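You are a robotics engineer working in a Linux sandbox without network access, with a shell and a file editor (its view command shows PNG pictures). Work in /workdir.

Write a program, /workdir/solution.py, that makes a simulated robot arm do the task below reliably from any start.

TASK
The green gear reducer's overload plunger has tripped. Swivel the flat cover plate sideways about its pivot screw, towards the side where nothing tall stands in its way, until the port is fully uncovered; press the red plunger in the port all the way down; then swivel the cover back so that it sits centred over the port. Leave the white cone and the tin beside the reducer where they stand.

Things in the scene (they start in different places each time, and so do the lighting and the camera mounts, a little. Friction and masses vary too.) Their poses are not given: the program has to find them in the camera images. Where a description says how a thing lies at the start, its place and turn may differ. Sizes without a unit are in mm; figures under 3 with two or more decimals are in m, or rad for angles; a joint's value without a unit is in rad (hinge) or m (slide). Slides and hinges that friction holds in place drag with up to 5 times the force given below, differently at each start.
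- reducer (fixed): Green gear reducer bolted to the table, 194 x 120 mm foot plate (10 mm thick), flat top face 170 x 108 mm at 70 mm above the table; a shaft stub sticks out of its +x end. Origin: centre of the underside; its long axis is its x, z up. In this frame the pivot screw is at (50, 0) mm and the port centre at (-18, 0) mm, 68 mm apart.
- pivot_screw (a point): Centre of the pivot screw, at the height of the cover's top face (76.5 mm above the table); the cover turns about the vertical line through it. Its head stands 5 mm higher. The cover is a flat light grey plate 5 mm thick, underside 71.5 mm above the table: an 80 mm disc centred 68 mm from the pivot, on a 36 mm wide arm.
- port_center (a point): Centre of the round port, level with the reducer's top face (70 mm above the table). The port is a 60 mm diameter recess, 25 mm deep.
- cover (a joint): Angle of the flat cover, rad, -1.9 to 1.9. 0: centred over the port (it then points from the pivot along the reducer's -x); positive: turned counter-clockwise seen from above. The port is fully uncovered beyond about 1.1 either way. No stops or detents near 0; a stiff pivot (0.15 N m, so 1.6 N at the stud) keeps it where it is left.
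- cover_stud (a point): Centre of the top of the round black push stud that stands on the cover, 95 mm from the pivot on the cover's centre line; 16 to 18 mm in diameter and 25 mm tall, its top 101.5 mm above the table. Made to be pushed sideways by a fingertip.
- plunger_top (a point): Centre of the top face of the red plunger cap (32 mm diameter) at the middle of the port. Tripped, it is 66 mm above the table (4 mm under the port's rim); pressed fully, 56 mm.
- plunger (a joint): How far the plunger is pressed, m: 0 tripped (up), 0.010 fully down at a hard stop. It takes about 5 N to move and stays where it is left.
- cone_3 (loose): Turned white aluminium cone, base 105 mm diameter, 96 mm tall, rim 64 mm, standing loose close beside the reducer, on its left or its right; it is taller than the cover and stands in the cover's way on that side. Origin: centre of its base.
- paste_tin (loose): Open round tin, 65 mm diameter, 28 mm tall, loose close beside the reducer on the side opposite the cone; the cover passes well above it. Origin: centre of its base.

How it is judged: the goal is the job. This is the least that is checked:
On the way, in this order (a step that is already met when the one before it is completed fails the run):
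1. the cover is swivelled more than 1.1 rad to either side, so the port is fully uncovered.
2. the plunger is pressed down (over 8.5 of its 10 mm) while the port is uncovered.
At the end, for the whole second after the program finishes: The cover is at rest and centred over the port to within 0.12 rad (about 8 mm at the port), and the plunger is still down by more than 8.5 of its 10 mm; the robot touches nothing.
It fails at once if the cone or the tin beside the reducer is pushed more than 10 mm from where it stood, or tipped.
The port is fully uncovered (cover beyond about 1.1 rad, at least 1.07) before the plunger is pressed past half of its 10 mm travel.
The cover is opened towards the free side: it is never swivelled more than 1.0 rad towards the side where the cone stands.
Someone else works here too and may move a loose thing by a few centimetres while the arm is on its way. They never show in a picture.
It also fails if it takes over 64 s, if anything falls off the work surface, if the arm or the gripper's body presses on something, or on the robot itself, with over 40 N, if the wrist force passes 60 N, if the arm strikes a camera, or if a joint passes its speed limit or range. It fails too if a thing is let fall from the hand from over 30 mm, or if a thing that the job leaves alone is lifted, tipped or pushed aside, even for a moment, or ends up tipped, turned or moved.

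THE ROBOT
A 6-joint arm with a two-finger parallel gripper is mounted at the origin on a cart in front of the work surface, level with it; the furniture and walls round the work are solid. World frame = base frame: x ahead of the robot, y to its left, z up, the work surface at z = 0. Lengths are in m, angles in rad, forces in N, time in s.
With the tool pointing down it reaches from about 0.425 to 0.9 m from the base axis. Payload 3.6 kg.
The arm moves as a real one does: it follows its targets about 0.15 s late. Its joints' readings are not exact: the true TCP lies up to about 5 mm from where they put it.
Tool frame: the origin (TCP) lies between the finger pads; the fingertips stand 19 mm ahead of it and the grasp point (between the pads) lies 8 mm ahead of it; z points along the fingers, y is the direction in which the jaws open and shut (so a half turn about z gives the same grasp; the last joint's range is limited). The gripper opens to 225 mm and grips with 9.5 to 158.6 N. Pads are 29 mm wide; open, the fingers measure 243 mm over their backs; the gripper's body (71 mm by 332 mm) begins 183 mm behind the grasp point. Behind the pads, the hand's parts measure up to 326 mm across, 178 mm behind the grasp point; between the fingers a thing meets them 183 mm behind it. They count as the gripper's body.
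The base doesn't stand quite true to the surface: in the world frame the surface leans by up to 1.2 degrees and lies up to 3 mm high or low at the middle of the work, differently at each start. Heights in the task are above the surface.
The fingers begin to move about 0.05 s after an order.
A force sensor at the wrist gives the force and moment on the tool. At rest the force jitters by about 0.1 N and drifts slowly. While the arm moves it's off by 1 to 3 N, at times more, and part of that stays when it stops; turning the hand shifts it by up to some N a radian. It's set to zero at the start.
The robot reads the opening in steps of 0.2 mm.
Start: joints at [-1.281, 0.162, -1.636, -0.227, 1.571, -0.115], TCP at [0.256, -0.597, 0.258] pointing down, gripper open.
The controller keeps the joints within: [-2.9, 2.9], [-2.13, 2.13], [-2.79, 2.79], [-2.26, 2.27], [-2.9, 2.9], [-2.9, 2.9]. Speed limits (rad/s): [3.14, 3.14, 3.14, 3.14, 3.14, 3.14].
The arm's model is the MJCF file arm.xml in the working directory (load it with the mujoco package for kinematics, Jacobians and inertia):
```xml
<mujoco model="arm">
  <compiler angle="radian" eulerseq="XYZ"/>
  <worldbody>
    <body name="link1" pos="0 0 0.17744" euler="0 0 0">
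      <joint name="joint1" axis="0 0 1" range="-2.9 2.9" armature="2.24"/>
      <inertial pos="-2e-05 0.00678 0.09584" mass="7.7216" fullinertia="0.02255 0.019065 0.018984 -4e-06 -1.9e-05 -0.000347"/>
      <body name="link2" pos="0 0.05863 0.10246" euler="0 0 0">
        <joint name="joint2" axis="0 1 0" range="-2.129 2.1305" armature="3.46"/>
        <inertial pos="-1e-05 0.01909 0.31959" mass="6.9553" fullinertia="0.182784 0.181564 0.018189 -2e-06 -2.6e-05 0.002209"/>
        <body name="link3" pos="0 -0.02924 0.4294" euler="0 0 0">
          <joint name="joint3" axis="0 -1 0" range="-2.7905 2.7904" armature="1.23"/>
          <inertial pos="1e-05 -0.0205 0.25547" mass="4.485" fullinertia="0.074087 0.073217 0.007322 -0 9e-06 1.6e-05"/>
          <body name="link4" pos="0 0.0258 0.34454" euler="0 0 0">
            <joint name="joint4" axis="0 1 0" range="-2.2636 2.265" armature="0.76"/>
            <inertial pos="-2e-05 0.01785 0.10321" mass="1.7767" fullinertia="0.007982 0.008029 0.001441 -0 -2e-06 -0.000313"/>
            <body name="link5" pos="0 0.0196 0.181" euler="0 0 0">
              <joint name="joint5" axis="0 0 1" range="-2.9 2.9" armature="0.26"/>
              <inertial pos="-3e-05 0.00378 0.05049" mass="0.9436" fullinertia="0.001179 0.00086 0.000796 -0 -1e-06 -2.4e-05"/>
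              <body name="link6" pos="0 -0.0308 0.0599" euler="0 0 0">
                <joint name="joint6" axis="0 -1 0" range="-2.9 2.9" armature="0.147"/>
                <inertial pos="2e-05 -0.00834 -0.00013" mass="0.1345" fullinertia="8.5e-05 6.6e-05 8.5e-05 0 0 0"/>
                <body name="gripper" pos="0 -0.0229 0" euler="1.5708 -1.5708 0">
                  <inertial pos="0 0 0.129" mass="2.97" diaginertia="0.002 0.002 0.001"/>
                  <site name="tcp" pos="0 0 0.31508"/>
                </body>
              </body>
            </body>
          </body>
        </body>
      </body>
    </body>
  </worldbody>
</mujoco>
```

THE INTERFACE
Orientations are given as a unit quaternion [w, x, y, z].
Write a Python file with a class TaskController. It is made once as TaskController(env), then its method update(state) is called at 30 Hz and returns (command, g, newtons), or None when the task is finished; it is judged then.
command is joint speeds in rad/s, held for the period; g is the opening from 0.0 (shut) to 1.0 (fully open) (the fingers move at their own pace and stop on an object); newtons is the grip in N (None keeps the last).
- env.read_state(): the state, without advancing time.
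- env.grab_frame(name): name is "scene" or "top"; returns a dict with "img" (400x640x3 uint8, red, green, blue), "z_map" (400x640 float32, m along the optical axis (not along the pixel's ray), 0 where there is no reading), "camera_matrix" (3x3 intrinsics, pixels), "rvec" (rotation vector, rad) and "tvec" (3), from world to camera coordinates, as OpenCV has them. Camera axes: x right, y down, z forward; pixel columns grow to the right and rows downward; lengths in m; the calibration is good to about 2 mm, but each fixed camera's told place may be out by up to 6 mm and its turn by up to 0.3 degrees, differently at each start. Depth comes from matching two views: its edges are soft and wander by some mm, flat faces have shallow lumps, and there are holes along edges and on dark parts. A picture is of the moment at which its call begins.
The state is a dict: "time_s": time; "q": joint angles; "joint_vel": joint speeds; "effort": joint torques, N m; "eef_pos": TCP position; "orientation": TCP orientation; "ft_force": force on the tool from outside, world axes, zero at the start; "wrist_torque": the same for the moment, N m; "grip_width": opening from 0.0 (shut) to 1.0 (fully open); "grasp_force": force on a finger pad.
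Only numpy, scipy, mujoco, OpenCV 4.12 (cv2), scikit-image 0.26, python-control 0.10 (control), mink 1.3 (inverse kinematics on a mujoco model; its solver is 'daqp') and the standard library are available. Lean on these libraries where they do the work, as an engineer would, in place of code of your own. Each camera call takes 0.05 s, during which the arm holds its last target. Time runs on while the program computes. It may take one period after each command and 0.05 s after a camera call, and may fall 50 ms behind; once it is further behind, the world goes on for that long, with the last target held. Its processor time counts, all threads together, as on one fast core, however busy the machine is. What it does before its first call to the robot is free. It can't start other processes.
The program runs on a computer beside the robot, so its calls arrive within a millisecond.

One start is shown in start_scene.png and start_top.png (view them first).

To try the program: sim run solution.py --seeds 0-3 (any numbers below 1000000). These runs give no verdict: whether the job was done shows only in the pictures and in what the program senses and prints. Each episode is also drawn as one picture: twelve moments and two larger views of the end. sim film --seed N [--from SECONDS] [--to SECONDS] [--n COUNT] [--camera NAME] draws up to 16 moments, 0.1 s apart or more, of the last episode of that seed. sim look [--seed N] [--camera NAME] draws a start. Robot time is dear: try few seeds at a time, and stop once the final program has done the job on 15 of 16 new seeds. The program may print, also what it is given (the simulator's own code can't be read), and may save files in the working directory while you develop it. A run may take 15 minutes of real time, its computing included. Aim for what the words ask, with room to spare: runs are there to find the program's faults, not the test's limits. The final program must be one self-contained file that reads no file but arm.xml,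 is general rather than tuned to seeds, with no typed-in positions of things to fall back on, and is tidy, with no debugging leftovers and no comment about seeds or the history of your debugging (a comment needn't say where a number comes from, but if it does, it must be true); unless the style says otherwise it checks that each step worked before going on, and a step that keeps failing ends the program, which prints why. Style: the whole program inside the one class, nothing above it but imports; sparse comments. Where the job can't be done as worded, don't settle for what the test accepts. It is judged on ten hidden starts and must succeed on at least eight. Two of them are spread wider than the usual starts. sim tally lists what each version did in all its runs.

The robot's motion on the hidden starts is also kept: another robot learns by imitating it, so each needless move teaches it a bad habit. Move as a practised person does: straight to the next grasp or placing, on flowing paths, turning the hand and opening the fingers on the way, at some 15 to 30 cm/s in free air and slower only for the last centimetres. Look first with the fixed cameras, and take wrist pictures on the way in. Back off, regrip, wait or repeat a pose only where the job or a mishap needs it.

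View /workdir/start_scene.png

View /workdir/start_top.png

```bash
cd /workdir; ls -la; cat arm.xml | head -5; sim --help; nproc; python -c "import matplotlib; print(matplotlib.__version__)"
```

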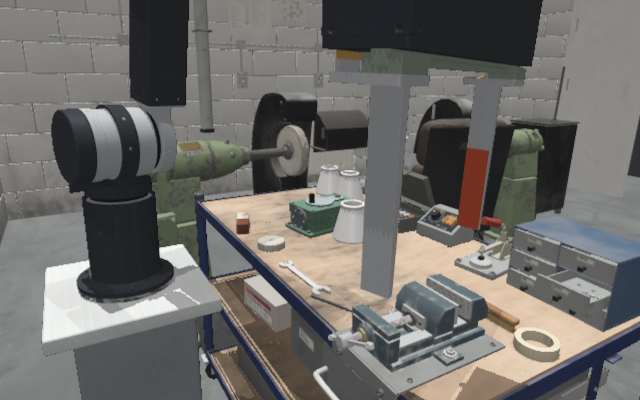

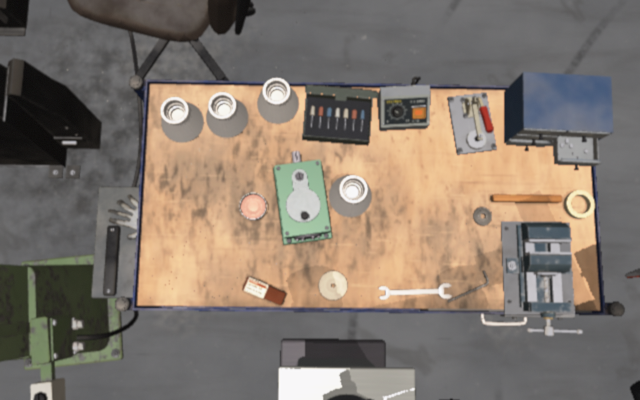

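```text
total 628
drwxr-xr-x  3 agent agent   4096 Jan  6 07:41 .
drwxr-xr-x 23 root  root    4096 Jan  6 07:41 ..
-rw-r--r--  1 agent agent   2094 Jan  1  1970 arm.xml
drwxr-xr-x  2 agent agent   4096 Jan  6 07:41 pics
-rw-r--r--  1 agent agent 328575 Jan  1  1970 start_scene.png
-rw-r--r--  1 agent agent 291875 Jan  1  1970 start_top.png
<mujoco model="arm">
  <compiler angle="radian" eulerseq="XYZ"/>
  <worldbody>
    <body name="link1" pos="0 0 0.17744" euler="0 0 0">
      <joint name="joint1" axis="0 0 1" range="-2.9 2.9" armature="2.24"/>
usage: sim [-h] {run,look,film,tally} ...

positional arguments:
  {run,look,film,tally}

options:
  -h, --help            show this help message and exit
4
3.11.2
```

```bash
cd /workdir; sim run -h; sim look -h; sim film -h; mkdir -p data; cat > grab.py <<'E'
import numpy as np, pickle, time, os
class TaskController:
    def __init__(s, env):
        s.env=env
        d={'state':env.read_state()}
        d['top']=[env.grab_frame('top') for i in range(3)]
        d['scene']=[env.grab_frame('scene') for i in range(2)]
        print(d['state'], env.read_state()['time_s'])
        n=len(os.listdir('data'))
        pickle.dump(d,open(f'data/{time.time():.3f}.pkl','wb'))
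    def update(s,state): return None
E
sim run grab.py --seeds 0-7; ls data pics
```

```text
usage: sim run [-h] [--seeds SEEDS] [--film] program

positional arguments:
  program

options:
  -h, --help     show this help message and exit
  --seeds SEEDS
  --film
usage: sim look [-h] [--seed SEED] [--camera CAMERA]

options:
  -h, --help       show this help message and exit
  --seed SEED
  --camera CAMERA
usage: sim film [-h] [--seed SEED] [--from START] [--to STOP] [--n N]
                [--camera CAMERA]

options:
  -h, --help       show this help message and exit
  --seed SEED
  --from START
  --to STOP
  --n N
  --camera CAMERA
seed 0: ran (1.55 s)
  peaks (forces smoothed over 0.04 s; joint_speed as a share of its limit): {'wrist_N': 0.28, 'joint_speed': 0.0}
  printed:
    {'time_s': 0.0, 'q': array([-1.28130521,  0.16183719, -1.63627932, -0.22642177,  1.57080198,
           -0.11531978]), 'joint_vel': array([ 0.00084015, -0.00074123, -0.00172245, -0.0013739 , -0.00183132,
           -0.00026816]), 'effort': array([-1.91892814e-01, -5.04857033e+01,  4.59658856e+01, -1.11317552e+01,
           -2.86800660e-02,  2.28587185e-02]), 'eef_pos': array([ 0.2559287 , -0.59722733,  0.25704461]), 'orientation': array([-2.90971989e-04,  8.34818742e-01, -5.50524719e-01, -3.42240030e-04]), 'ft_force': array([0., 0., 0.]), 'wrist_torque': array([-7.59758902e-05, -1.06900505e-03,  6.46652271e-04]), 'grasp_force': 0.0, 'grip_width': 0.99994663346082} 0.25
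seed 1: ran (1.55 s)
  peaks (forces smoothed over 0.04 s; joint_speed as a share of its limit): {'wrist_N': 0.28, 'joint_speed': 0.0}
  printed:
    {'time_s': 0.0, 'q': array([-1.28130732,  0.16184717, -1.63629226, -0.22643182,  1.57079386,
           -0.11529512]), 'joint_vel': array([-0.00045918,  0.00033253, -0.00097047,  0.00042873,  0.00229468,
            0.00154093]), 'effort': array([  0.88409378, -50.9189154 ,  45.91017102, -11.09028519,
             0.12286196,   0.05290912]), 'eef_pos': array([ 0.25592391, -0.59722652,  0.25703313]), 'orientation': array([-2.91996146e-04,  8.34811370e-01, -5.50535892e-01, -3.49787353e-04]), 'ft_force': array([0., 0., 0.]), 'wrist_torque': array([0.01239038, 0.00825977, 0.00466883]), 'grasp_force': 0.0, 'grip_width': 0.99994663346082} 0.25
seed 2: ran (1.55 s)
  peaks (forces smoothed over 0.04 s; joint_speed as a share of its limit): {'wrist_N': 0.28, 'joint_speed': 0.0}
  printed:
    {'time_s': 0.0, 'q': array([-1.28128054,  0.16184577, -1.63630093, -0.22642259,  1.57079728,
           -0.11528764]), 'joint_vel': array([-0.00049472, -0.00099399,  0.00109146,  0.00107458,  0.00139184,
           -0.00137149]), 'effort': array([-4.46143847e-01, -5.05310214e+01,  4.08395061e+01, -1.11393123e+01,
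           -4.43686100e-02, -4.11587100e-02]), 'eef_pos': array([ 0.25593904, -0.59721236,  0.25702682]), 'orientation': array([-2.98602733e-04,  8.34816681e-01, -5.50527832e-01, -3.55011907e-04]), 'ft_force': array([0., 0., 0.]), 'wrist_torque': array([-0.00019021,  0.00180005,  0.00135741]), 'grasp_force': 0.0, 'grip_width': 0.99994663346082} 0.25
seed 3: ran (1.55 s)
  peaks (forces smoothed over 0.04 s; joint_speed as a share of its limit): {'wrist_N': 0.3, 'joint_speed': 0.0}
  printed:
    {'time_s': 0.0, 'q': array([-1.28128339,  0.16184703, -1.63629958, -0.22642481,  1.57082744,
           -0.11529997]), 'joint_vel': array([-0.00091047,  0.00086772,  0.00042917,  0.00066471, -0.00041637,
           -0.00100027]), 'effort': array([-1.06477032e+00, -5.99790663e+01,  4.58855765e+01, -1.10173256e+01,
           -7.95029645e-02, -7.95423777e-03]), 'eef_pos': array([ 0.2559484 , -0.59721124,  0.25702732]), 'orientation': array([-3.09417521e-04,  8.34819286e-01, -5.50523883e-01, -3.44428762e-04]), 'ft_force': array([0., 0., 0.]), 'wrist_torque': array([-0.00975426,  0.00152778,  0.00743591]), 'grasp_force': 0.0, 'grip_width': 0.99994663346082} 0.25
seed 4: ran (1.55 s)
  peaks (forces smoothed over 0.04 s; joint_speed as a share of its limit): {'wrist_N': 0.3, 'joint_speed': 0.0}
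  printed:
    {'time_s': 0.0, 'q': array([-1.28130362,  0.16184842, -1.63630411, -0.22641703,  1.5707979 ,
           -0.1153005 ]), 'joint_vel': array([-0.00033308,  0.00055846, -0.00090484, -0.00182288, -0.00115148,
            0.0004477 ]), 'effort': array([ 6.95778624e-01, -5.12049057e+01,  4.06892482e+01, -1.10603972e+01,
           -4.75431567e-03, -3.17354114e-02]), 'eef_pos': array([ 0.25592447, -0.59721481,  0.25702194]), 'orientation': array([-3.02510786e-04,  8.34813864e-01, -5.50532099e-01, -3.59167569e-04]), 'ft_force': array([0., 0., 0.]), 'wrist_torque': array([ 0.00173033, -0.00323629,  0.01514425]), 'grasp_force': 0.0, 'grip_width': 0.99994663346082} 0.25
seed 5: ran (1.55 s)
  peaks (forces smoothed over 0.04 s; joint_speed as a share of its limit): {'wrist_N': 0.3, 'joint_speed': 0.0}
  printed:
    {'time_s': 0.0, 'q': array([-1.28129019,  0.16183484, -1.63628961, -0.22643731,  1.57080937,
           -0.1153123 ]), 'joint_vel': array([ 6.14020823e-04,  2.11664165e-03, -1.24561514e-03, -2.18207463e-03,
            9.28100740e-04, -4.17682704e-05]), 'effort': array([-3.48889662e-01, -5.90910896e+01,  4.59282028e+01, -1.11093301e+01,
           -9.79087806e-02,  2.66655955e-02]), 'eef_pos': array([ 0.25594062, -0.59722384,  0.25704394]), 'orientation': array([-2.91353043e-04,  8.34820819e-01, -5.50521572e-01, -3.36959947e-04]), 'ft_force': array([0., 0., 0.]), 'wrist_torque': array([-0.01457469, -0.00512608, -0.00124342]), 'grasp_force': 0.0, 'grip_width': 0.99994663346082} 0.25
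seed 6: ran (1.55 s)
  peaks (forces smoothed over 0.04 s; joint_speed as a share of its limit): {'wrist_N': 0.3, 'joint_speed': 0.0}
  printed:
    {'time_s': 0.0, 'q': array([-1.28131535,  0.16183532, -1.63630461, -0.22642773,  1.57078276,
           -0.11528907]), 'joint_vel': array([-0.00108745,  0.00165047,  0.00014758, -0.00158315, -0.00068552,
            0.00052461]), 'effort': array([ 6.21945710e-01, -5.95129394e+01,  4.07737235e+01, -1.10404074e+01,
            1.03211176e-01,  2.52592232e-02]), 'eef_pos': array([ 0.25591326, -0.59722327,  0.25703268]), 'orientation': array([-2.89221019e-04,  8.34807496e-01, -5.50541765e-01, -3.55111532e-04]), 'ft_force': array([0., 0., 0.]), 'wrist_torque': array([ 0.00180269, -0.00975362,  0.00672548]), 'grasp_force': 0.0, 'grip_width': 0.99994663346082} 0.25
seed 7: ran (1.55 s)
  peaks (forces smoothed over 0.04 s; joint_speed as a share of its limit): {'wrist_N': 0.31, 'joint_speed': 0.0}
  printed:
    {'time_s': 0.0, 'q': array([-1.28129644,  0.16184603, -1.63630857, -0.22644129,  1.57081249,
           -0.11530916]), 'joint_vel': array([-0.00077072,  0.00020077, -0.00010679, -0.00059851,  0.00167532,
           -0.00152396]), 'effort': array([ -0.79097034, -59.13774953,  40.79412892, -11.01010307,
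            -0.11762112,  -0.07944214]), 'eef_pos': array([ 0.25593592, -0.59721816,  0.25702675]), 'orientation': array([-3.00962811e-04,  8.34818227e-01, -5.50525492e-01, -3.45978505e-04]), 'ft_force': array([0., 0., 0.]), 'wrist_torque': array([ 0.0114939 , -0.00400629, -0.01061236]), 'grasp_force': 0.0, 'grip_width': 0.99994663346082} 0.25
8 run
data:
1799221472.273.pkl
1799221472.352.pkl
1799221472.365.pkl
1799221472.414.pkl
1799221478.828.pkl
1799221478.930.pkl
1799221478.942.pkl
1799221479.411.pkl

pics:
```

```bash
cd /workdir; cat > view.py <<'E'
import numpy as np, pickle, glob, cv2
np.set_printoptions(precision=4,suppress=True)
fs=sorted(glob.glob('data/*.pkl'))
ims=[];sc=[]
for f in fs:
    d=pickle.load(open(f,'rb'))
    for c in ('top','scene'):
        t=d[c][0];R=cv2.Rodrigues(np.array(t['rvec']))[0]
        print(c,-R.T@np.ravel(t['tvec']),R[2],t['camera_matrix'][0], (d[c][0]['z_map']-d[c][1]['z_map']).std())
    ims.append(d['top'][0]['img']);sc.append(d['scene'][0]['img'])
cv2.imwrite('pics/tops.png',np.vstack([np.hstack(ims[i:i+2]) for i in range(0,8,2)])[...,::-1])
cv2.imwrite('pics/scenes.png',np.vstack([np.hstack(sc[i:i+2]) for i in range(0,8,2)])[...,::-1])
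E
python view.py
```

View /workdir/pics/tops.png

View /workdir/pics/scenes.png

```text
top [0.3066 0.0922 1.3855] [ 0.17    0.0091 -0.9854] [572.9676   0.     313.3438] 0.33745322
scene [-0.0572 -0.9232  0.395 ] [ 0.4753  0.8417 -0.2561] [438.7919   0.     323.7028] 0.34024844
top [0.2872 0.0699 1.4055] [ 0.1694  0.0164 -0.9854] [572.9676   0.     313.3438] 0.35644892
scene [-0.0634 -0.9247  0.3953] [ 0.4809  0.8368 -0.2617] [438.7919   0.     323.7028] 0.35420206
top [0.2796 0.081  1.3951] [ 0.1728  0.0083 -0.9849] [572.9676   0.     313.3438] 0.3521095
scene [-0.0605 -0.9097  0.3967] [ 0.4742  0.8426 -0.2552] [438.7919   0.     323.7028] 0.40279385
top [0.3287 0.0985 1.3814] [ 0.1297 -0.0078 -0.9915] [572.9676   0.     313.3438] 0.3323145
scene [-0.0344 -0.8999  0.4162] [ 0.4792  0.8323 -0.2786] [438.7919   0.     323.7028] 0.36089888
top [0.3243 0.1    1.3801] [ 0.1605 -0.0126 -0.987 ] [572.9676   0.     313.3438] 0.35289624
scene [-0.0408 -0.895   0.4407] [ 0.476   0.8252 -0.3041] [438.7919   0.     323.7028] 0.33690086
top [0.3104 0.0717 1.4111] [ 0.1483  0.0083 -0.9889] [572.9676   0.     313.3438] 0.33593696
scene [-0.0334 -0.8924  0.4356] [ 0.4745  0.8348 -0.2791] [438.7919   0.     323.7028] 0.38823998
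top [0.283  0.0712 1.4039] [ 0.1772  0.0126 -0.9841] [572.9676   0.     313.3438] 0.36216053
scene [-0.0503 -0.8979  0.387 ] [ 0.4931  0.8367 -0.2382] [438.7919   0.     323.7028] 0.4059517
top [0.2943 0.0836 1.3743] [ 0.1629 -0.0111 -0.9866] [572.9676   0.     313.3438] 0.34128553
scene [-0.0749 -0.9184  0.3799] [ 0.5056  0.832  -0.2285] [438.7919   0.     323.7028] 0.34506533
```

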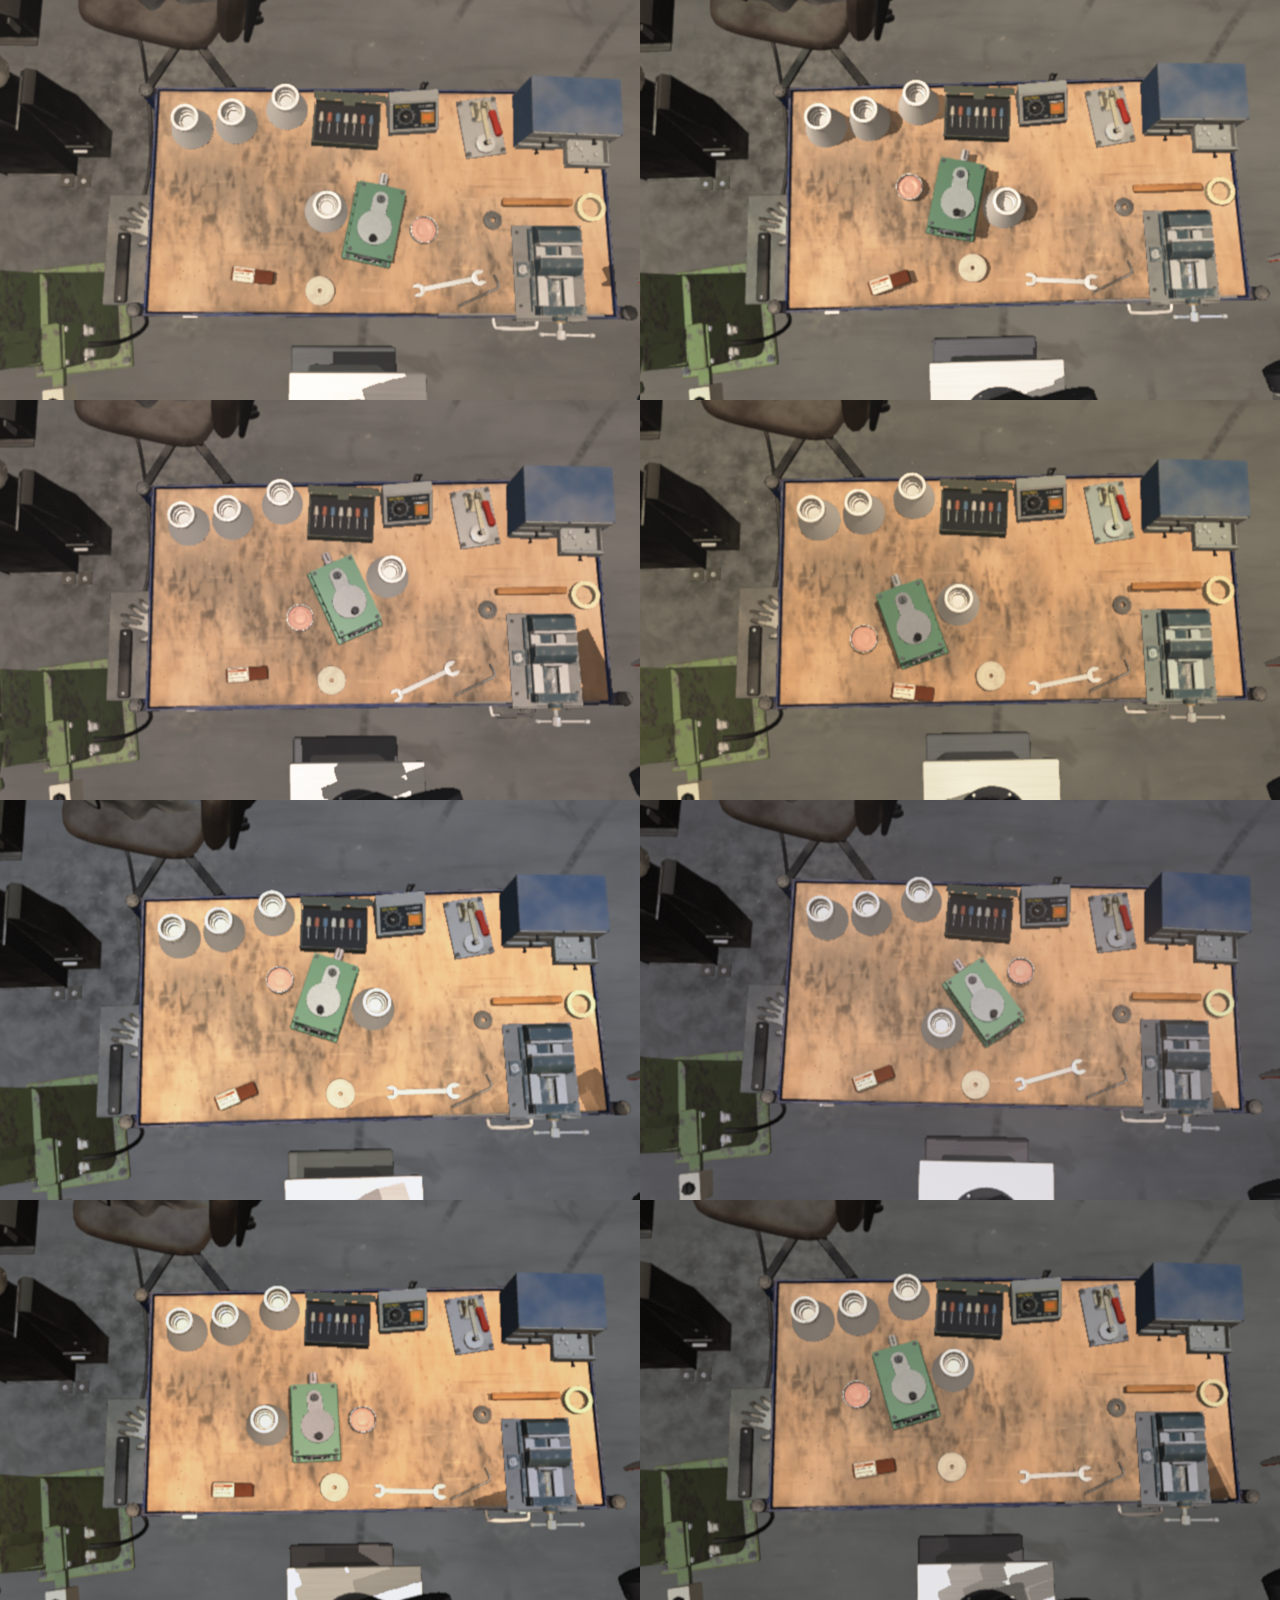

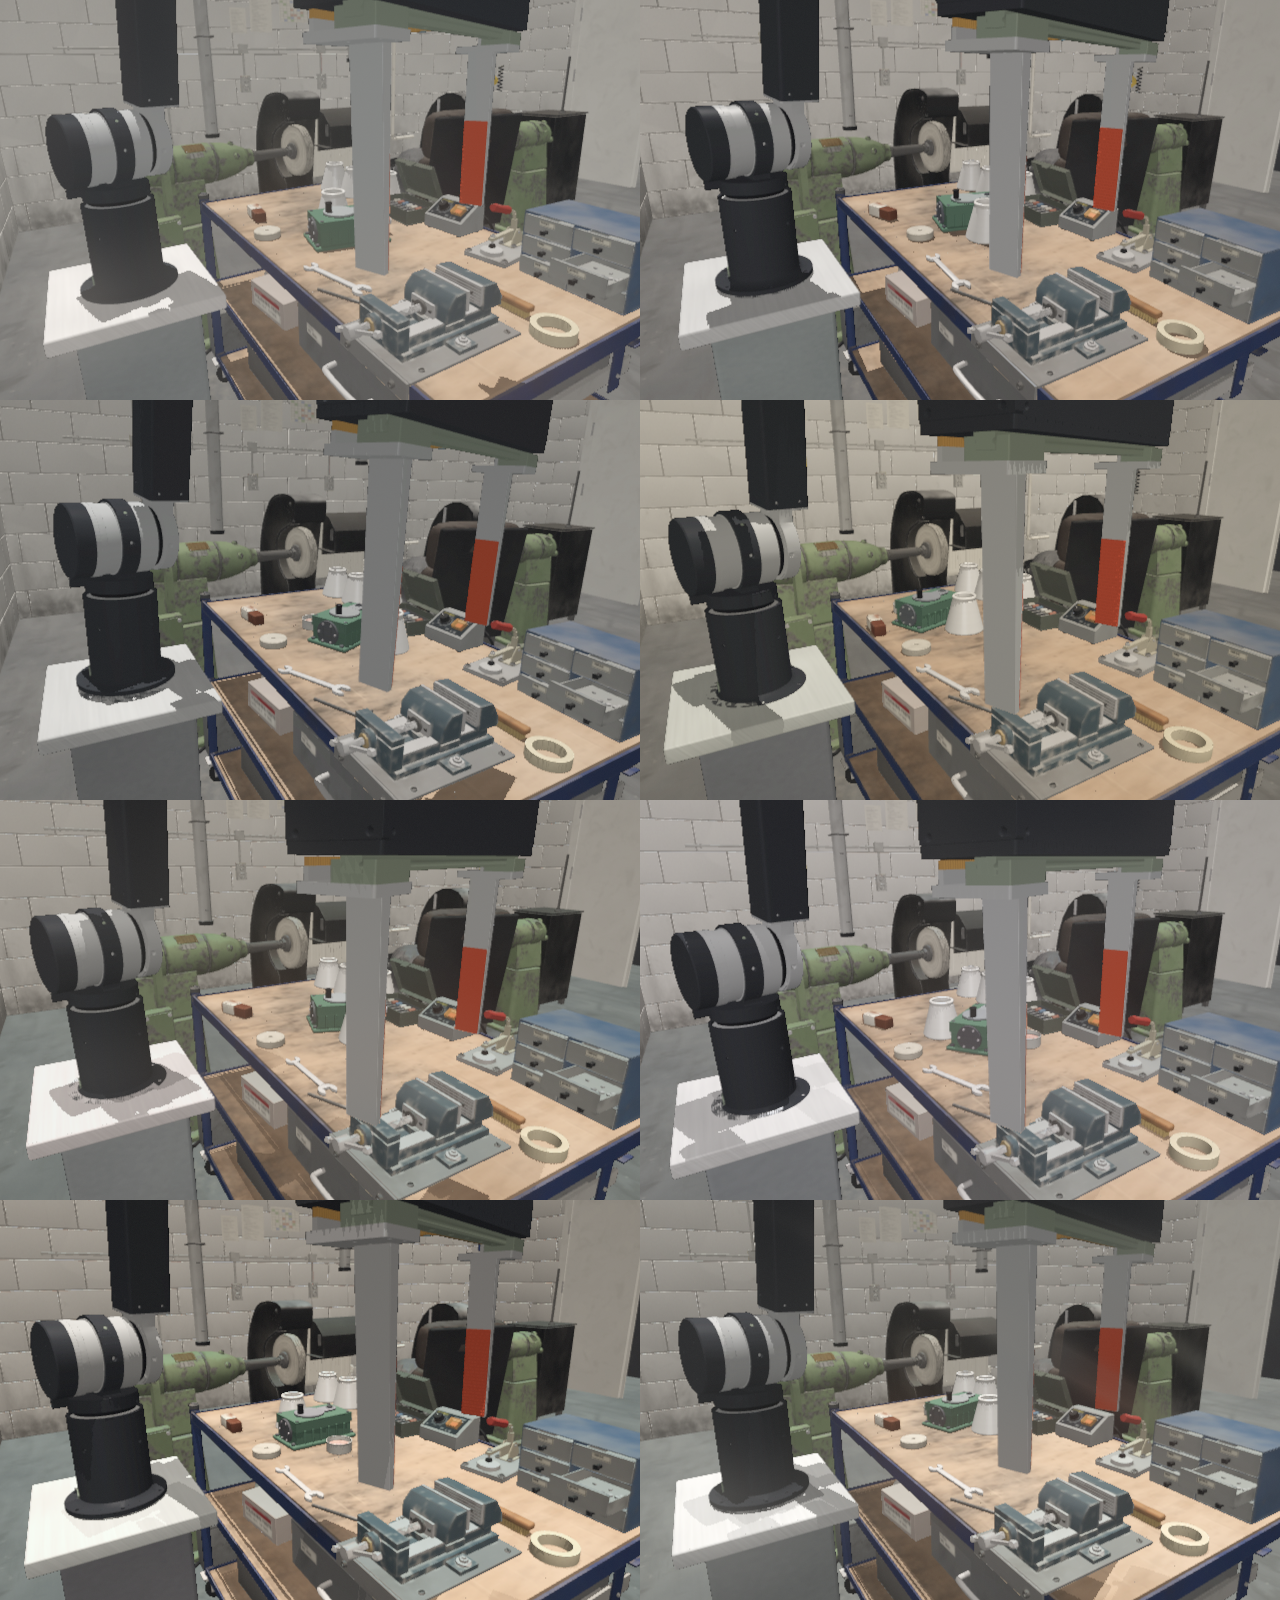

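```bash
cd /workdir; cat > view2.py <<'E'
import numpy as np, pickle, glob, cv2
import matplotlib; matplotlib.use('Agg'); import matplotlib.pyplot as plt
fs=sorted(glob.glob('data/*.pkl'))
fig,ax=plt.subplots(4,4,figsize=(18,16))
for k,f in enumerate(fs):
    t=pickle.load(open(f,'rb'))['top'][0]
    R=cv2.Rodrigues(np.array(t['rvec']))[0];K=t['camera_matrix'];z=t['z_map']
    v,u=np.mgrid[:400,:640]
    P=(np.dstack([(u-K[0,2])/K[0,0]*z,(v-K[1,2])/K[1,1]*z,z])-np.ravel(t['tvec']))@R
    H=np.where(z>0,P[...,2],np.nan)
    im=t['img'].astype(float)
    g=(im[...,1]>1.15*im[...,0])&(im[...,1]>1.1*im[...,2])&(H>0.04)
    c=np.median(np.argwhere(g),0).astype(int);print(np.median(P[g],0),K)
    s=np.s_[c[0]-60:c[0]+60,c[1]-80:c[1]+80]
    ax[k//2,k%2*2].imshow(t['img'][s]);ax[k//2,k%2*2+1].imshow(H[s],vmin=-.01,vmax=.11,cmap='turbo')
plt.tight_layout();plt.savefig('pics/v.png',dpi=100)
E
python view2.py
```

View /workdir/pics/v.png

```text
[ 0.5096731  -0.03376458  0.0731331 ] [[572.96758488   0.         313.34378825]
 [  0.         572.96758488 206.92542311]
 [  0.           0.           1.        ]]
[0.55169471 0.0945038  0.07497864] [[572.96758488   0.         313.34378825]
 [  0.         572.96758488 206.92542311]
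 [  0.           0.           1.        ]]
[0.54170562 0.02094608 0.07035329] [[572.96758488   0.         313.34378825]
 [  0.         572.96758488 206.92542311]
 [  0.           0.           1.        ]]
[0.47914274 0.18812647 0.0655976 ] [[572.96758488   0.         313.34378825]
 [  0.         572.96758488 206.92542311]
 [  0.           0.           1.        ]]
[0.57384386 0.05512216 0.06240893] [[572.96758488   0.         313.34378825]
 [  0.         572.96758488 206.92542311]
 [  0.           0.           1.        ]]
[0.53821887 0.00949766 0.07126266] [[572.96758488   0.         313.34378825]
 [  0.         572.96758488 206.92542311]
 [  0.           0.           1.        ]]
[0.50789996 0.09538258 0.06445575] [[572.96758488   0.         313.34378825]
 [  0.         572.96758488 206.92542311]
 [  0.           0.           1.        ]]
[0.57602507 0.18692936 0.06946811] [[572.96758488   0.         313.34378825]
 [  0.         572.96758488 206.92542311]
 [  0.           0.           1.        ]]
```

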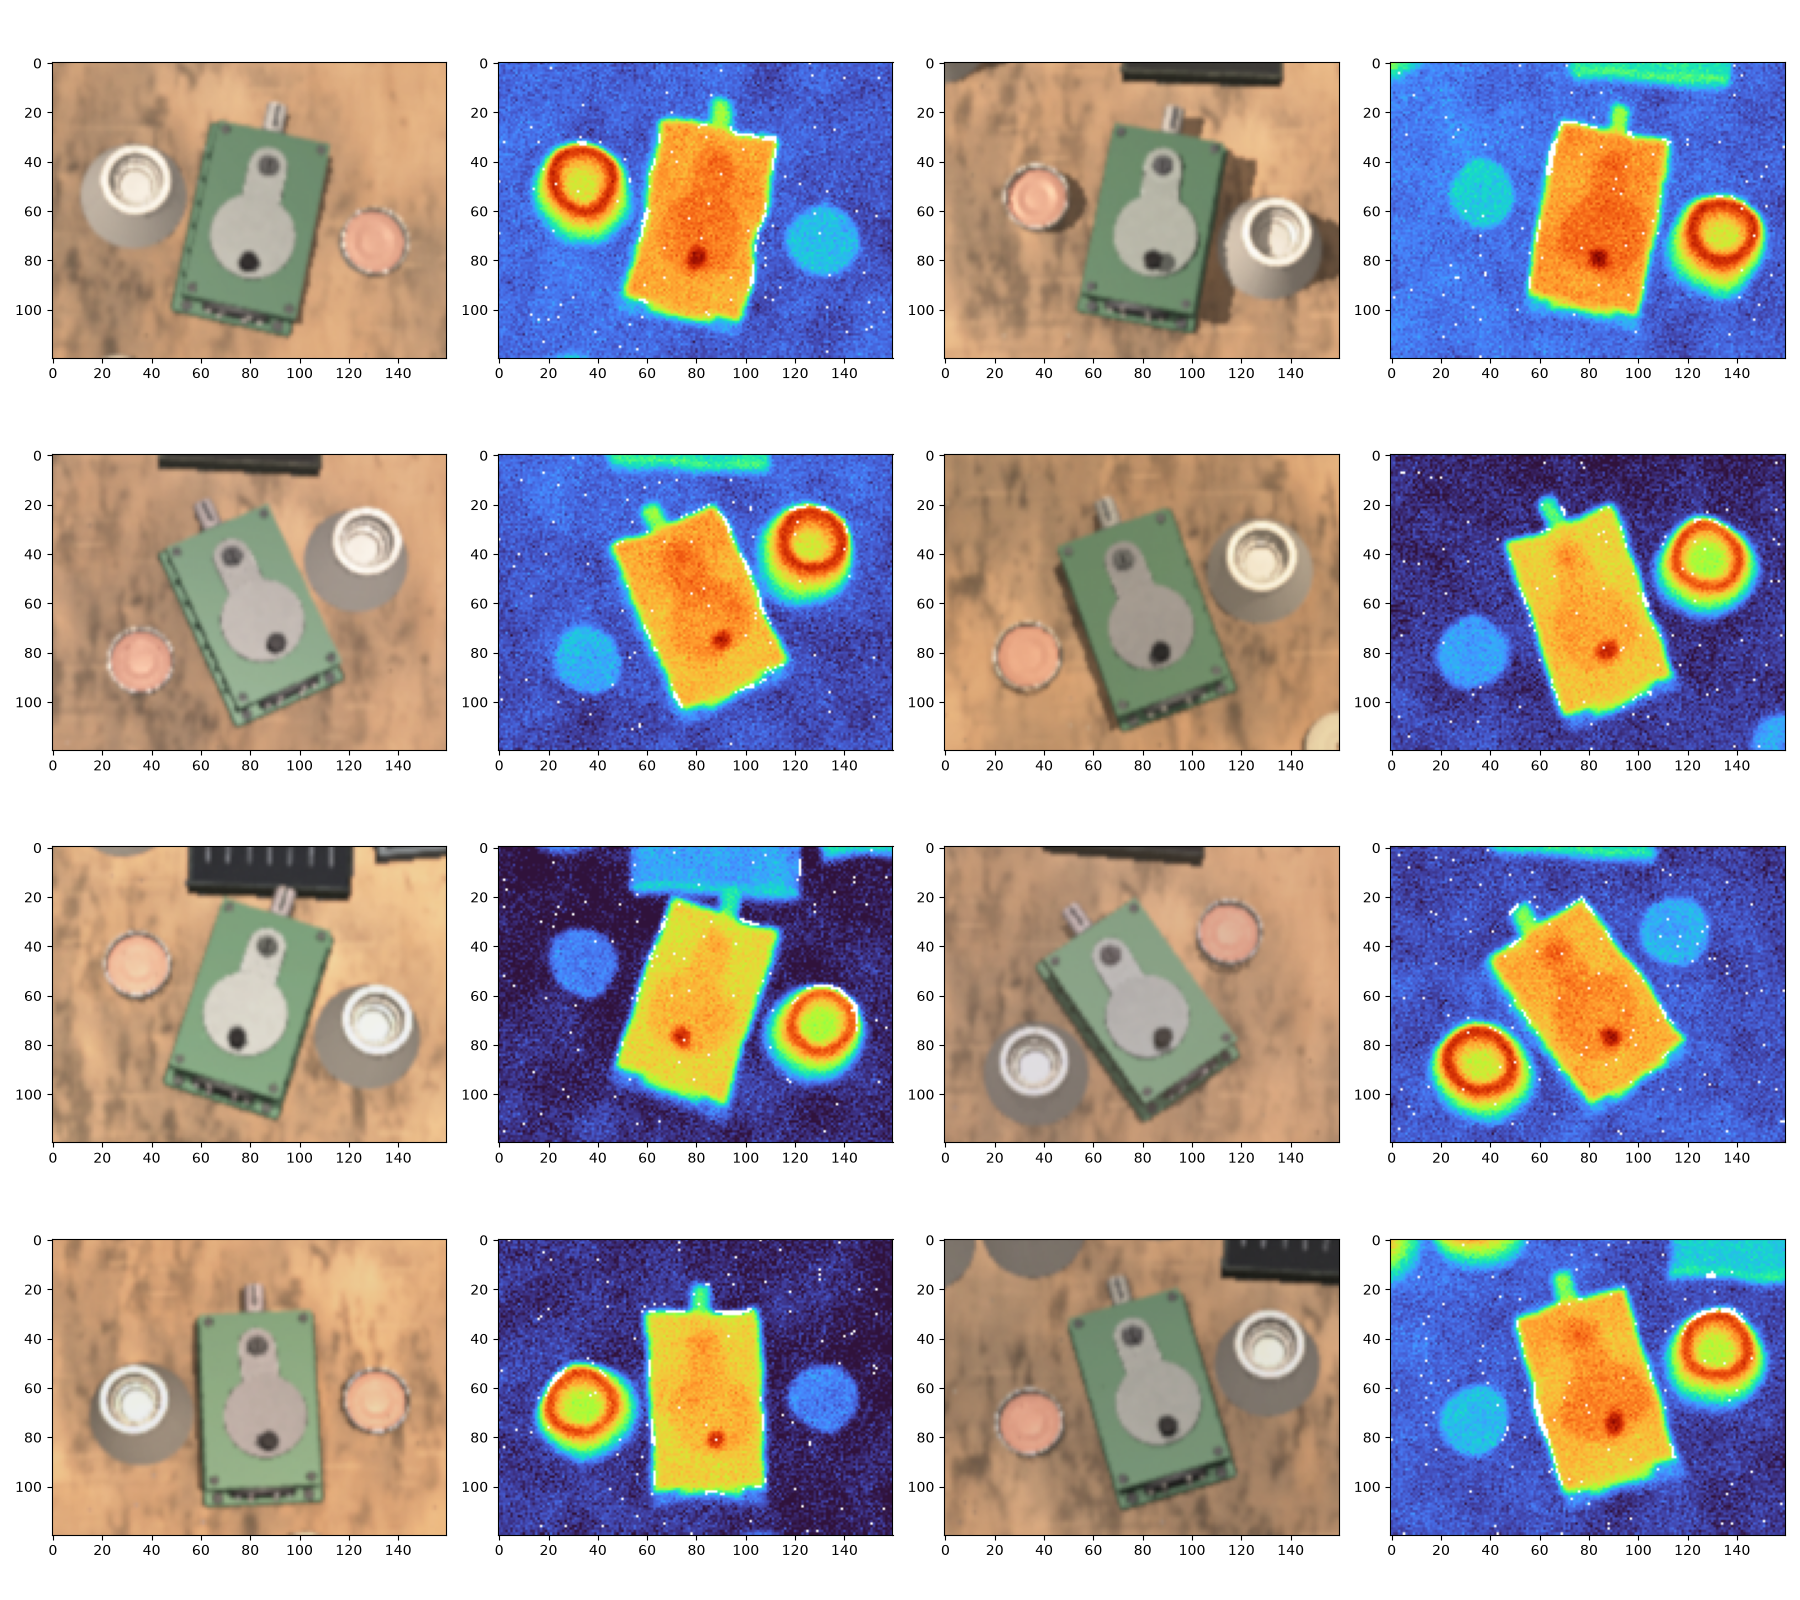

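```bash
cd /workdir; cat > solution.py <<'E'
import cv2
import mujoco
import numpy as np
from scipy import ndimage
from scipy.interpolate import BSpline
from scipy.optimize import least_squares
from scipy.spatial.transform import Rotation


class TaskController:
    """Swings the cover aside by its stud, presses the plunger and swings the cover back.

    The top camera finds the reducer; touch at the stud then removes the offset between
    camera and arm. A pose is (x, y, z of the fingertips, yaw, jaw opening).
    """

    DT = 1 / 30
    TIP = 0.019
    MAX_OPENING = 0.225

    # Reducer dimensions; heights are above the table.
    TOP_Z, COVER_Z, STUD_Z, PLUNGER_Z = 0.070, 0.0765, 0.1015, 0.066
    PIVOT_X, PORT_R, STUD_R, DISC_RADIUS, ARM_HALF = 0.050, 0.068, 0.095, 0.040, 0.018
    STROKE = 0.010

    class Failure(Exception):
        pass

    def __init__(self, env):
        self.env = env

    # ---------------------------------------------------------------- vision

    @staticmethod
    def heading(angle):
        return np.array([np.cos(angle), np.sin(angle)])

    @staticmethod
    def local(xy, origin, angle):
        c, s = np.cos(angle), np.sin(angle)
        return (xy - origin) @ np.array([[c, -s], [s, c]])

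    def survey(self, frame):
        """Finds the table plane, the pivot, the cover's direction and the free side."""
        img, depth, K = frame["img"].astype(np.float32), frame["z_map"], frame["camera_matrix"]
        R = cv2.Rodrigues(np.asarray(frame["rvec"], float))[0]
        eye = -R.T @ np.ravel(frame["tvec"])
        v, u = np.indices(depth.shape)
        rays = np.dstack([(u - K[0, 2]) / K[0, 0], (v - K[1, 2]) / K[1, 1], np.ones(u.shape)]) @ R
        cloud = eye + rays * cv2.medianBlur(depth, 3)[..., None]
        green = (img[..., 1] - (img[..., 0] + img[..., 2]) / 2) / (img.mean(2) + 10)

        mask = (green > 0.12) & (img[..., 1] > 1.05 * img[..., 0]) & (abs(cloud[..., 2] - self.TOP_Z) < 0.025)
        labels, count = ndimage.label(mask)
        if count == 0:
            raise self.Failure("no green reducer in the top picture")
        face = labels == 1 + np.argmax(np.bincount(labels.ravel())[1:])
        outline = cv2.fillConvexPoly(np.zeros(face.shape, np.uint8), cv2.convexHull(
            cv2.findNonZero(face.astype(np.uint8))), 1)
        centre = cloud[outline > 0][:, :2]
        centre = np.median(centre, 0)

        near = cloud[::2, ::2].reshape(-1, 3)
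        near = near[(np.linalg.norm(near[:, :2] - centre, axis=1) < 0.28) & (abs(near[:, 2]) < 0.025)]
        A = np.c_[near[:, :2] - centre, np.ones(len(near))]
        keep = abs(near[:, 2] - np.median(near[:, 2])) < 0.010
        for _ in range(4):
            plane = np.linalg.lstsq(A[keep], near[keep, 2], rcond=None)[0]
            keep = abs(A @ plane - near[:, 2]) < 0.005
        height = cloud[..., 2] - (cloud[..., :2] - centre) @ plane[:2] - plane[2]

        def on_level(pixels, z):
            normal = np.r_[-plane[:2], 1]
            gap = normal @ (np.r_[centre, plane[2] + z] - eye)
            return (eye + rays[pixels] * (gap / (rays[pixels] @ normal))[:, None])[:, :2]

        # The cover is the part of the top face that is not green: fit its outline.
        inner = cv2.erode(outline, np.ones((5, 5), np.uint8)) > 0
        xy = on_level(inner, self.COVER_Z)
        paint = np.median(green[face])
        bare = np.percentile(green[inner], 15)
        seen = np.clip((paint - green[inner]) / (paint - bare), 0, 1)

        def mismatch(p):
            x, y = self.local(xy, p[:2], p[2]).T
            disc = np.hypot(x - self.PORT_R, y) - self.DISC_RADIUS
            arm = np.hypot(x - np.clip(x, 0, self.PORT_R), y) - self.ARM_HALF
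            return 0.5 - 0.5 * np.tanh(np.minimum(disc, arm) / 0.002) - seen

        guesses = [np.r_[centre - self.PIVOT_X * self.heading(a), a] for a in np.arange(-np.pi, np.pi, 0.2)]
        fit = least_squares(mismatch, min(guesses, key=lambda p: np.sum(mismatch(p) ** 2)),
                            x_scale=[0.001, 0.001, 0.02], xtol=1e-5, ftol=1e-4)
        pivot, cover = fit.x[:2], fit.x[2]
        if np.sqrt(np.mean(fit.fun ** 2)) > 0.3:
            raise self.Failure("the cover's outline does not match the picture")

        # The housing's direction is the one along which its long edges look sharpest.
        band = cv2.dilate(outline, np.ones((15, 15), np.uint8)) > 0
        xy, colours = on_level(band, self.TOP_Z), np.log(img[band] + 10)
        angles = np.arctan2(*(centre - pivot)[::-1]) + np.arange(-0.15, 0.15, 0.005)
        scores = []
        for angle in angles:
            x, y = self.local(xy, pivot, angle).T
            along = (abs(x - self.PIVOT_X) < 0.075) & (abs(y) < 0.070)
            bins = ((y[along] + 0.070) / 0.0005).astype(int)
            sums = np.array([np.bincount(bins, w, 280) for w in (*colours[along].T, np.ones(len(bins)))])
            sums = ndimage.gaussian_filter1d(sums, 2)
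            slope = np.gradient(sums[:3] / (sums[3] + 1e-6), axis=1)
            scores.append(np.sum(slope[:, 10:50] ** 2) + np.sum(slope[:, -50:-10] ** 2))
        shut = angles[np.argmax(ndimage.gaussian_filter1d(scores, 2))]

        x, y = self.local(cloud[(depth > 0) & (height > 0.060) & (height < 0.3)][:, :2], pivot, shut).T
        reach = np.hypot(x - self.PORT_R / 2, y)
        tall = {s: np.sum((s * y > 0.070) & (reach < 0.150)) for s in (-1, 1)}
        side = min(tall, key=tall.get)
        print('survey', centre, plane, pivot, shut, cover - shut, tall, np.sqrt(np.mean(fit.fun ** 2)), np.median(height[face]), self.local(centre,pivot,shut))
        return dict(pivot=pivot,shut=shut,cover=cover,plane=plane,centre=centre,side=side,R=R,eye=eye,K=K)
E
cat > tv.py <<'E'
import numpy as np, pickle, glob, cv2, time
from solution import TaskController as T
np.set_printoptions(precision=4,suppress=True,linewidth=200)
out=[]
for f in sorted(glob.glob('data/*.pkl')):
    d=pickle.load(open(f,'rb'))
    for fr in d['top'][:2]:
        t=time.process_time();r=T(None).survey(fr);dt=time.process_time()-t
    print(dt)
    im=cv2.resize(fr['img'],None,fx=4,fy=4,interpolation=cv2.INTER_CUBIC)
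    def px(p,z):
        c=r['K']@r['R']@(np.r_[p,z+r['plane'][2]]-r['eye']);return tuple(np.round((c[:2]/c[2]+.5)*4-.5).astype(int).tolist())
    h=T.heading(r['shut']);n=np.array([-h[1],h[0]]);P=r['pivot']
    cv2.polylines(im,[np.array([px(P+h*(.05+a*.085)+n*b*.054,.07) for a,b in((1,1),(1,-1),(-1,-1),(-1,1))])],True,(255,0,0))
    cv2.circle(im,px(P,.08),3,(255,255,0));cv2.circle(im,px(P+.095*T.heading(r['cover']),.1015),3,(255,255,0))
    cv2.circle(im,px(P+.095*T.heading(r['shut']+r['side']*1.35),.1015),8,(0,0,255),2)
    c=px(r['centre'],.07);out.append(im[c[1]-220:c[1]+220,c[0]-220:c[0]+220])
cv2.imwrite('pics/v.png',np.vstack([np.hstack(out[i:i+4]) for i in (0,4)])[...,::-1])
E
python tv.py
```

View /workdir/pics/v.png

```text
survey [ 0.499  -0.0372] [-0.0027  0.0107  0.0038] [ 0.5511 -0.0506] 2.9236501286479473 -0.016655207221297985 {-1: np.int64(648), 1: np.int64(0)} 0.08956289791349076 0.06931069036300022 [ 0.0537 -0.0019]
survey [ 0.4995 -0.0378] [-0.0031  0.0106  0.0039] [ 0.5511 -0.0506] 2.9223517057081367 -0.015192250693586207 {-1: np.int64(672), 1: np.int64(0)} 0.0924512569086576 0.06948272950520905 [ 0.0532 -0.0013]
0.046525339
survey [0.5419 0.0843] [0.0045 0.0145 0.0054] [0.5939 0.0732] 2.9253253244005997 0.08119978904365599 {-1: np.int64(0), 1: np.int64(688)} 0.09219603544366232 0.06956178434068955 [0.0531 0.0003]
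survey [0.5409 0.0855] [0.0054 0.0141 0.0054] [0.5939 0.0732] 2.9236877954490987 0.0827696322294793 {-1: np.int64(0), 1: np.int64(678)} 0.10321663778152304 0.06952273574781748 [ 0.0544 -0.0005]
0.04003390699999998
survey [0.536  0.0181] [0.0184 0.0012 0.0014] [0.5859 0.0363] -2.73649033754134 0.016073856892826477 {-1: np.int64(0), 1: np.int64(674)} 0.07107648322974777 0.06915833733278018 [ 0.053  -0.0029]
survey [0.5376 0.0178] [0.0197 0.001  0.0014] [0.5859 0.0364] -2.7390153369439956 0.01914040664641714 {-1: np.int64(0), 1: np.int64(684)} 0.06289166347835402 0.06925281498959313 [ 0.0517 -0.0018]
0.03930946599999996
survey [0.4708 0.1883] [-0.018   0.0022 -0.0039] [0.5194 0.2057] -2.8123794551361994 0.04940652415655178 {-1: np.int64(0), 1: np.int64(648)} 0.06993249236615762 0.06986556537984721 [0.0516 0.0008]
survey [0.4703 0.1883] [-0.0188  0.0029 -0.0037] [0.5194 0.2057] -2.8150798423242365 0.05196944016174454 {-1: np.int64(0), 1: np.int64(700)} 0.06797533283317996 0.07030595756671068 [0.052  0.0008]
0.040668129000000164
survey [0.5673 0.0544] [-0.0149 -0.0038 -0.0068] [0.6184 0.0375] 2.8027426014563948 -0.0017316295925322578 {-1: np.int64(0), 1: np.int64(657)} 0.07629619207157111 0.06956774540532462 [0.0538 0.0011]
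survey [0.5671 0.0535] [-0.0144 -0.005  -0.0066] [0.6184 0.0375] 2.804412130583087 -0.0034268310529648183 {-1: np.int64(0), 1: np.int64(625)} 0.07020899586609457 0.06982630040588525 [0.0537 0.0019]
0.039437455999999926
survey [0.5318 0.0116] [-0.014  -0.0008  0.0014] [0.5758 0.0403] -2.518437246450233 -0.06554255566325118 {-1: np.int64(657), 1: np.int64(0)} 0.07120971886940275 0.06985526873715275 [ 0.0525 -0.0024]
survey [0.5317 0.0111] [-0.0145  0.0004  0.0016] [0.5758 0.0403] -2.520159285919118 -0.0635416979447121 {-1: np.int64(653), 1: np.int64(0)} 0.06800407626168307 0.06956981993241584 [ 0.0528 -0.0018]
0.0403137870000001
survey [0.4929 0.0846] [-0.0018  0.0153 -0.0056] [0.5465 0.087 ] -3.1161738077771615 0.07536700301599586 {-1: np.int64(658), 1: np.int64(0)} 0.06382895274035136 0.07022835033314329 [0.0537 0.0011]
survey [0.494  0.0866] [ 0.0005  0.015  -0.0058] [0.5465 0.087 ] -3.11299766199356 0.07250066341248385 {-1: np.int64(630), 1: np.int64(0)} 0.04628983259383617 0.0704651465742613 [ 0.0525 -0.001 ]
0.03871706499999994
survey [0.5704 0.1817] [0.0148 0.0179 0.0002] [0.6229 0.1956] -2.8672102751484805 0.08013473212176248 {-1: np.int64(0), 1: np.int64(625)} 0.08534150427343756 0.06945219982612663 [ 0.0543 -0.0008]
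survey [0.5701 0.1817] [0.0141 0.0176 0.0002] [0.6229 0.1956] -2.8630561845914584 0.0760600652070531 {-1: np.int64(0), 1: np.int64(682)} 0.08414105526478767 0.06986239988627431 [ 0.0545 -0.0011]
0.045681568000000006
```

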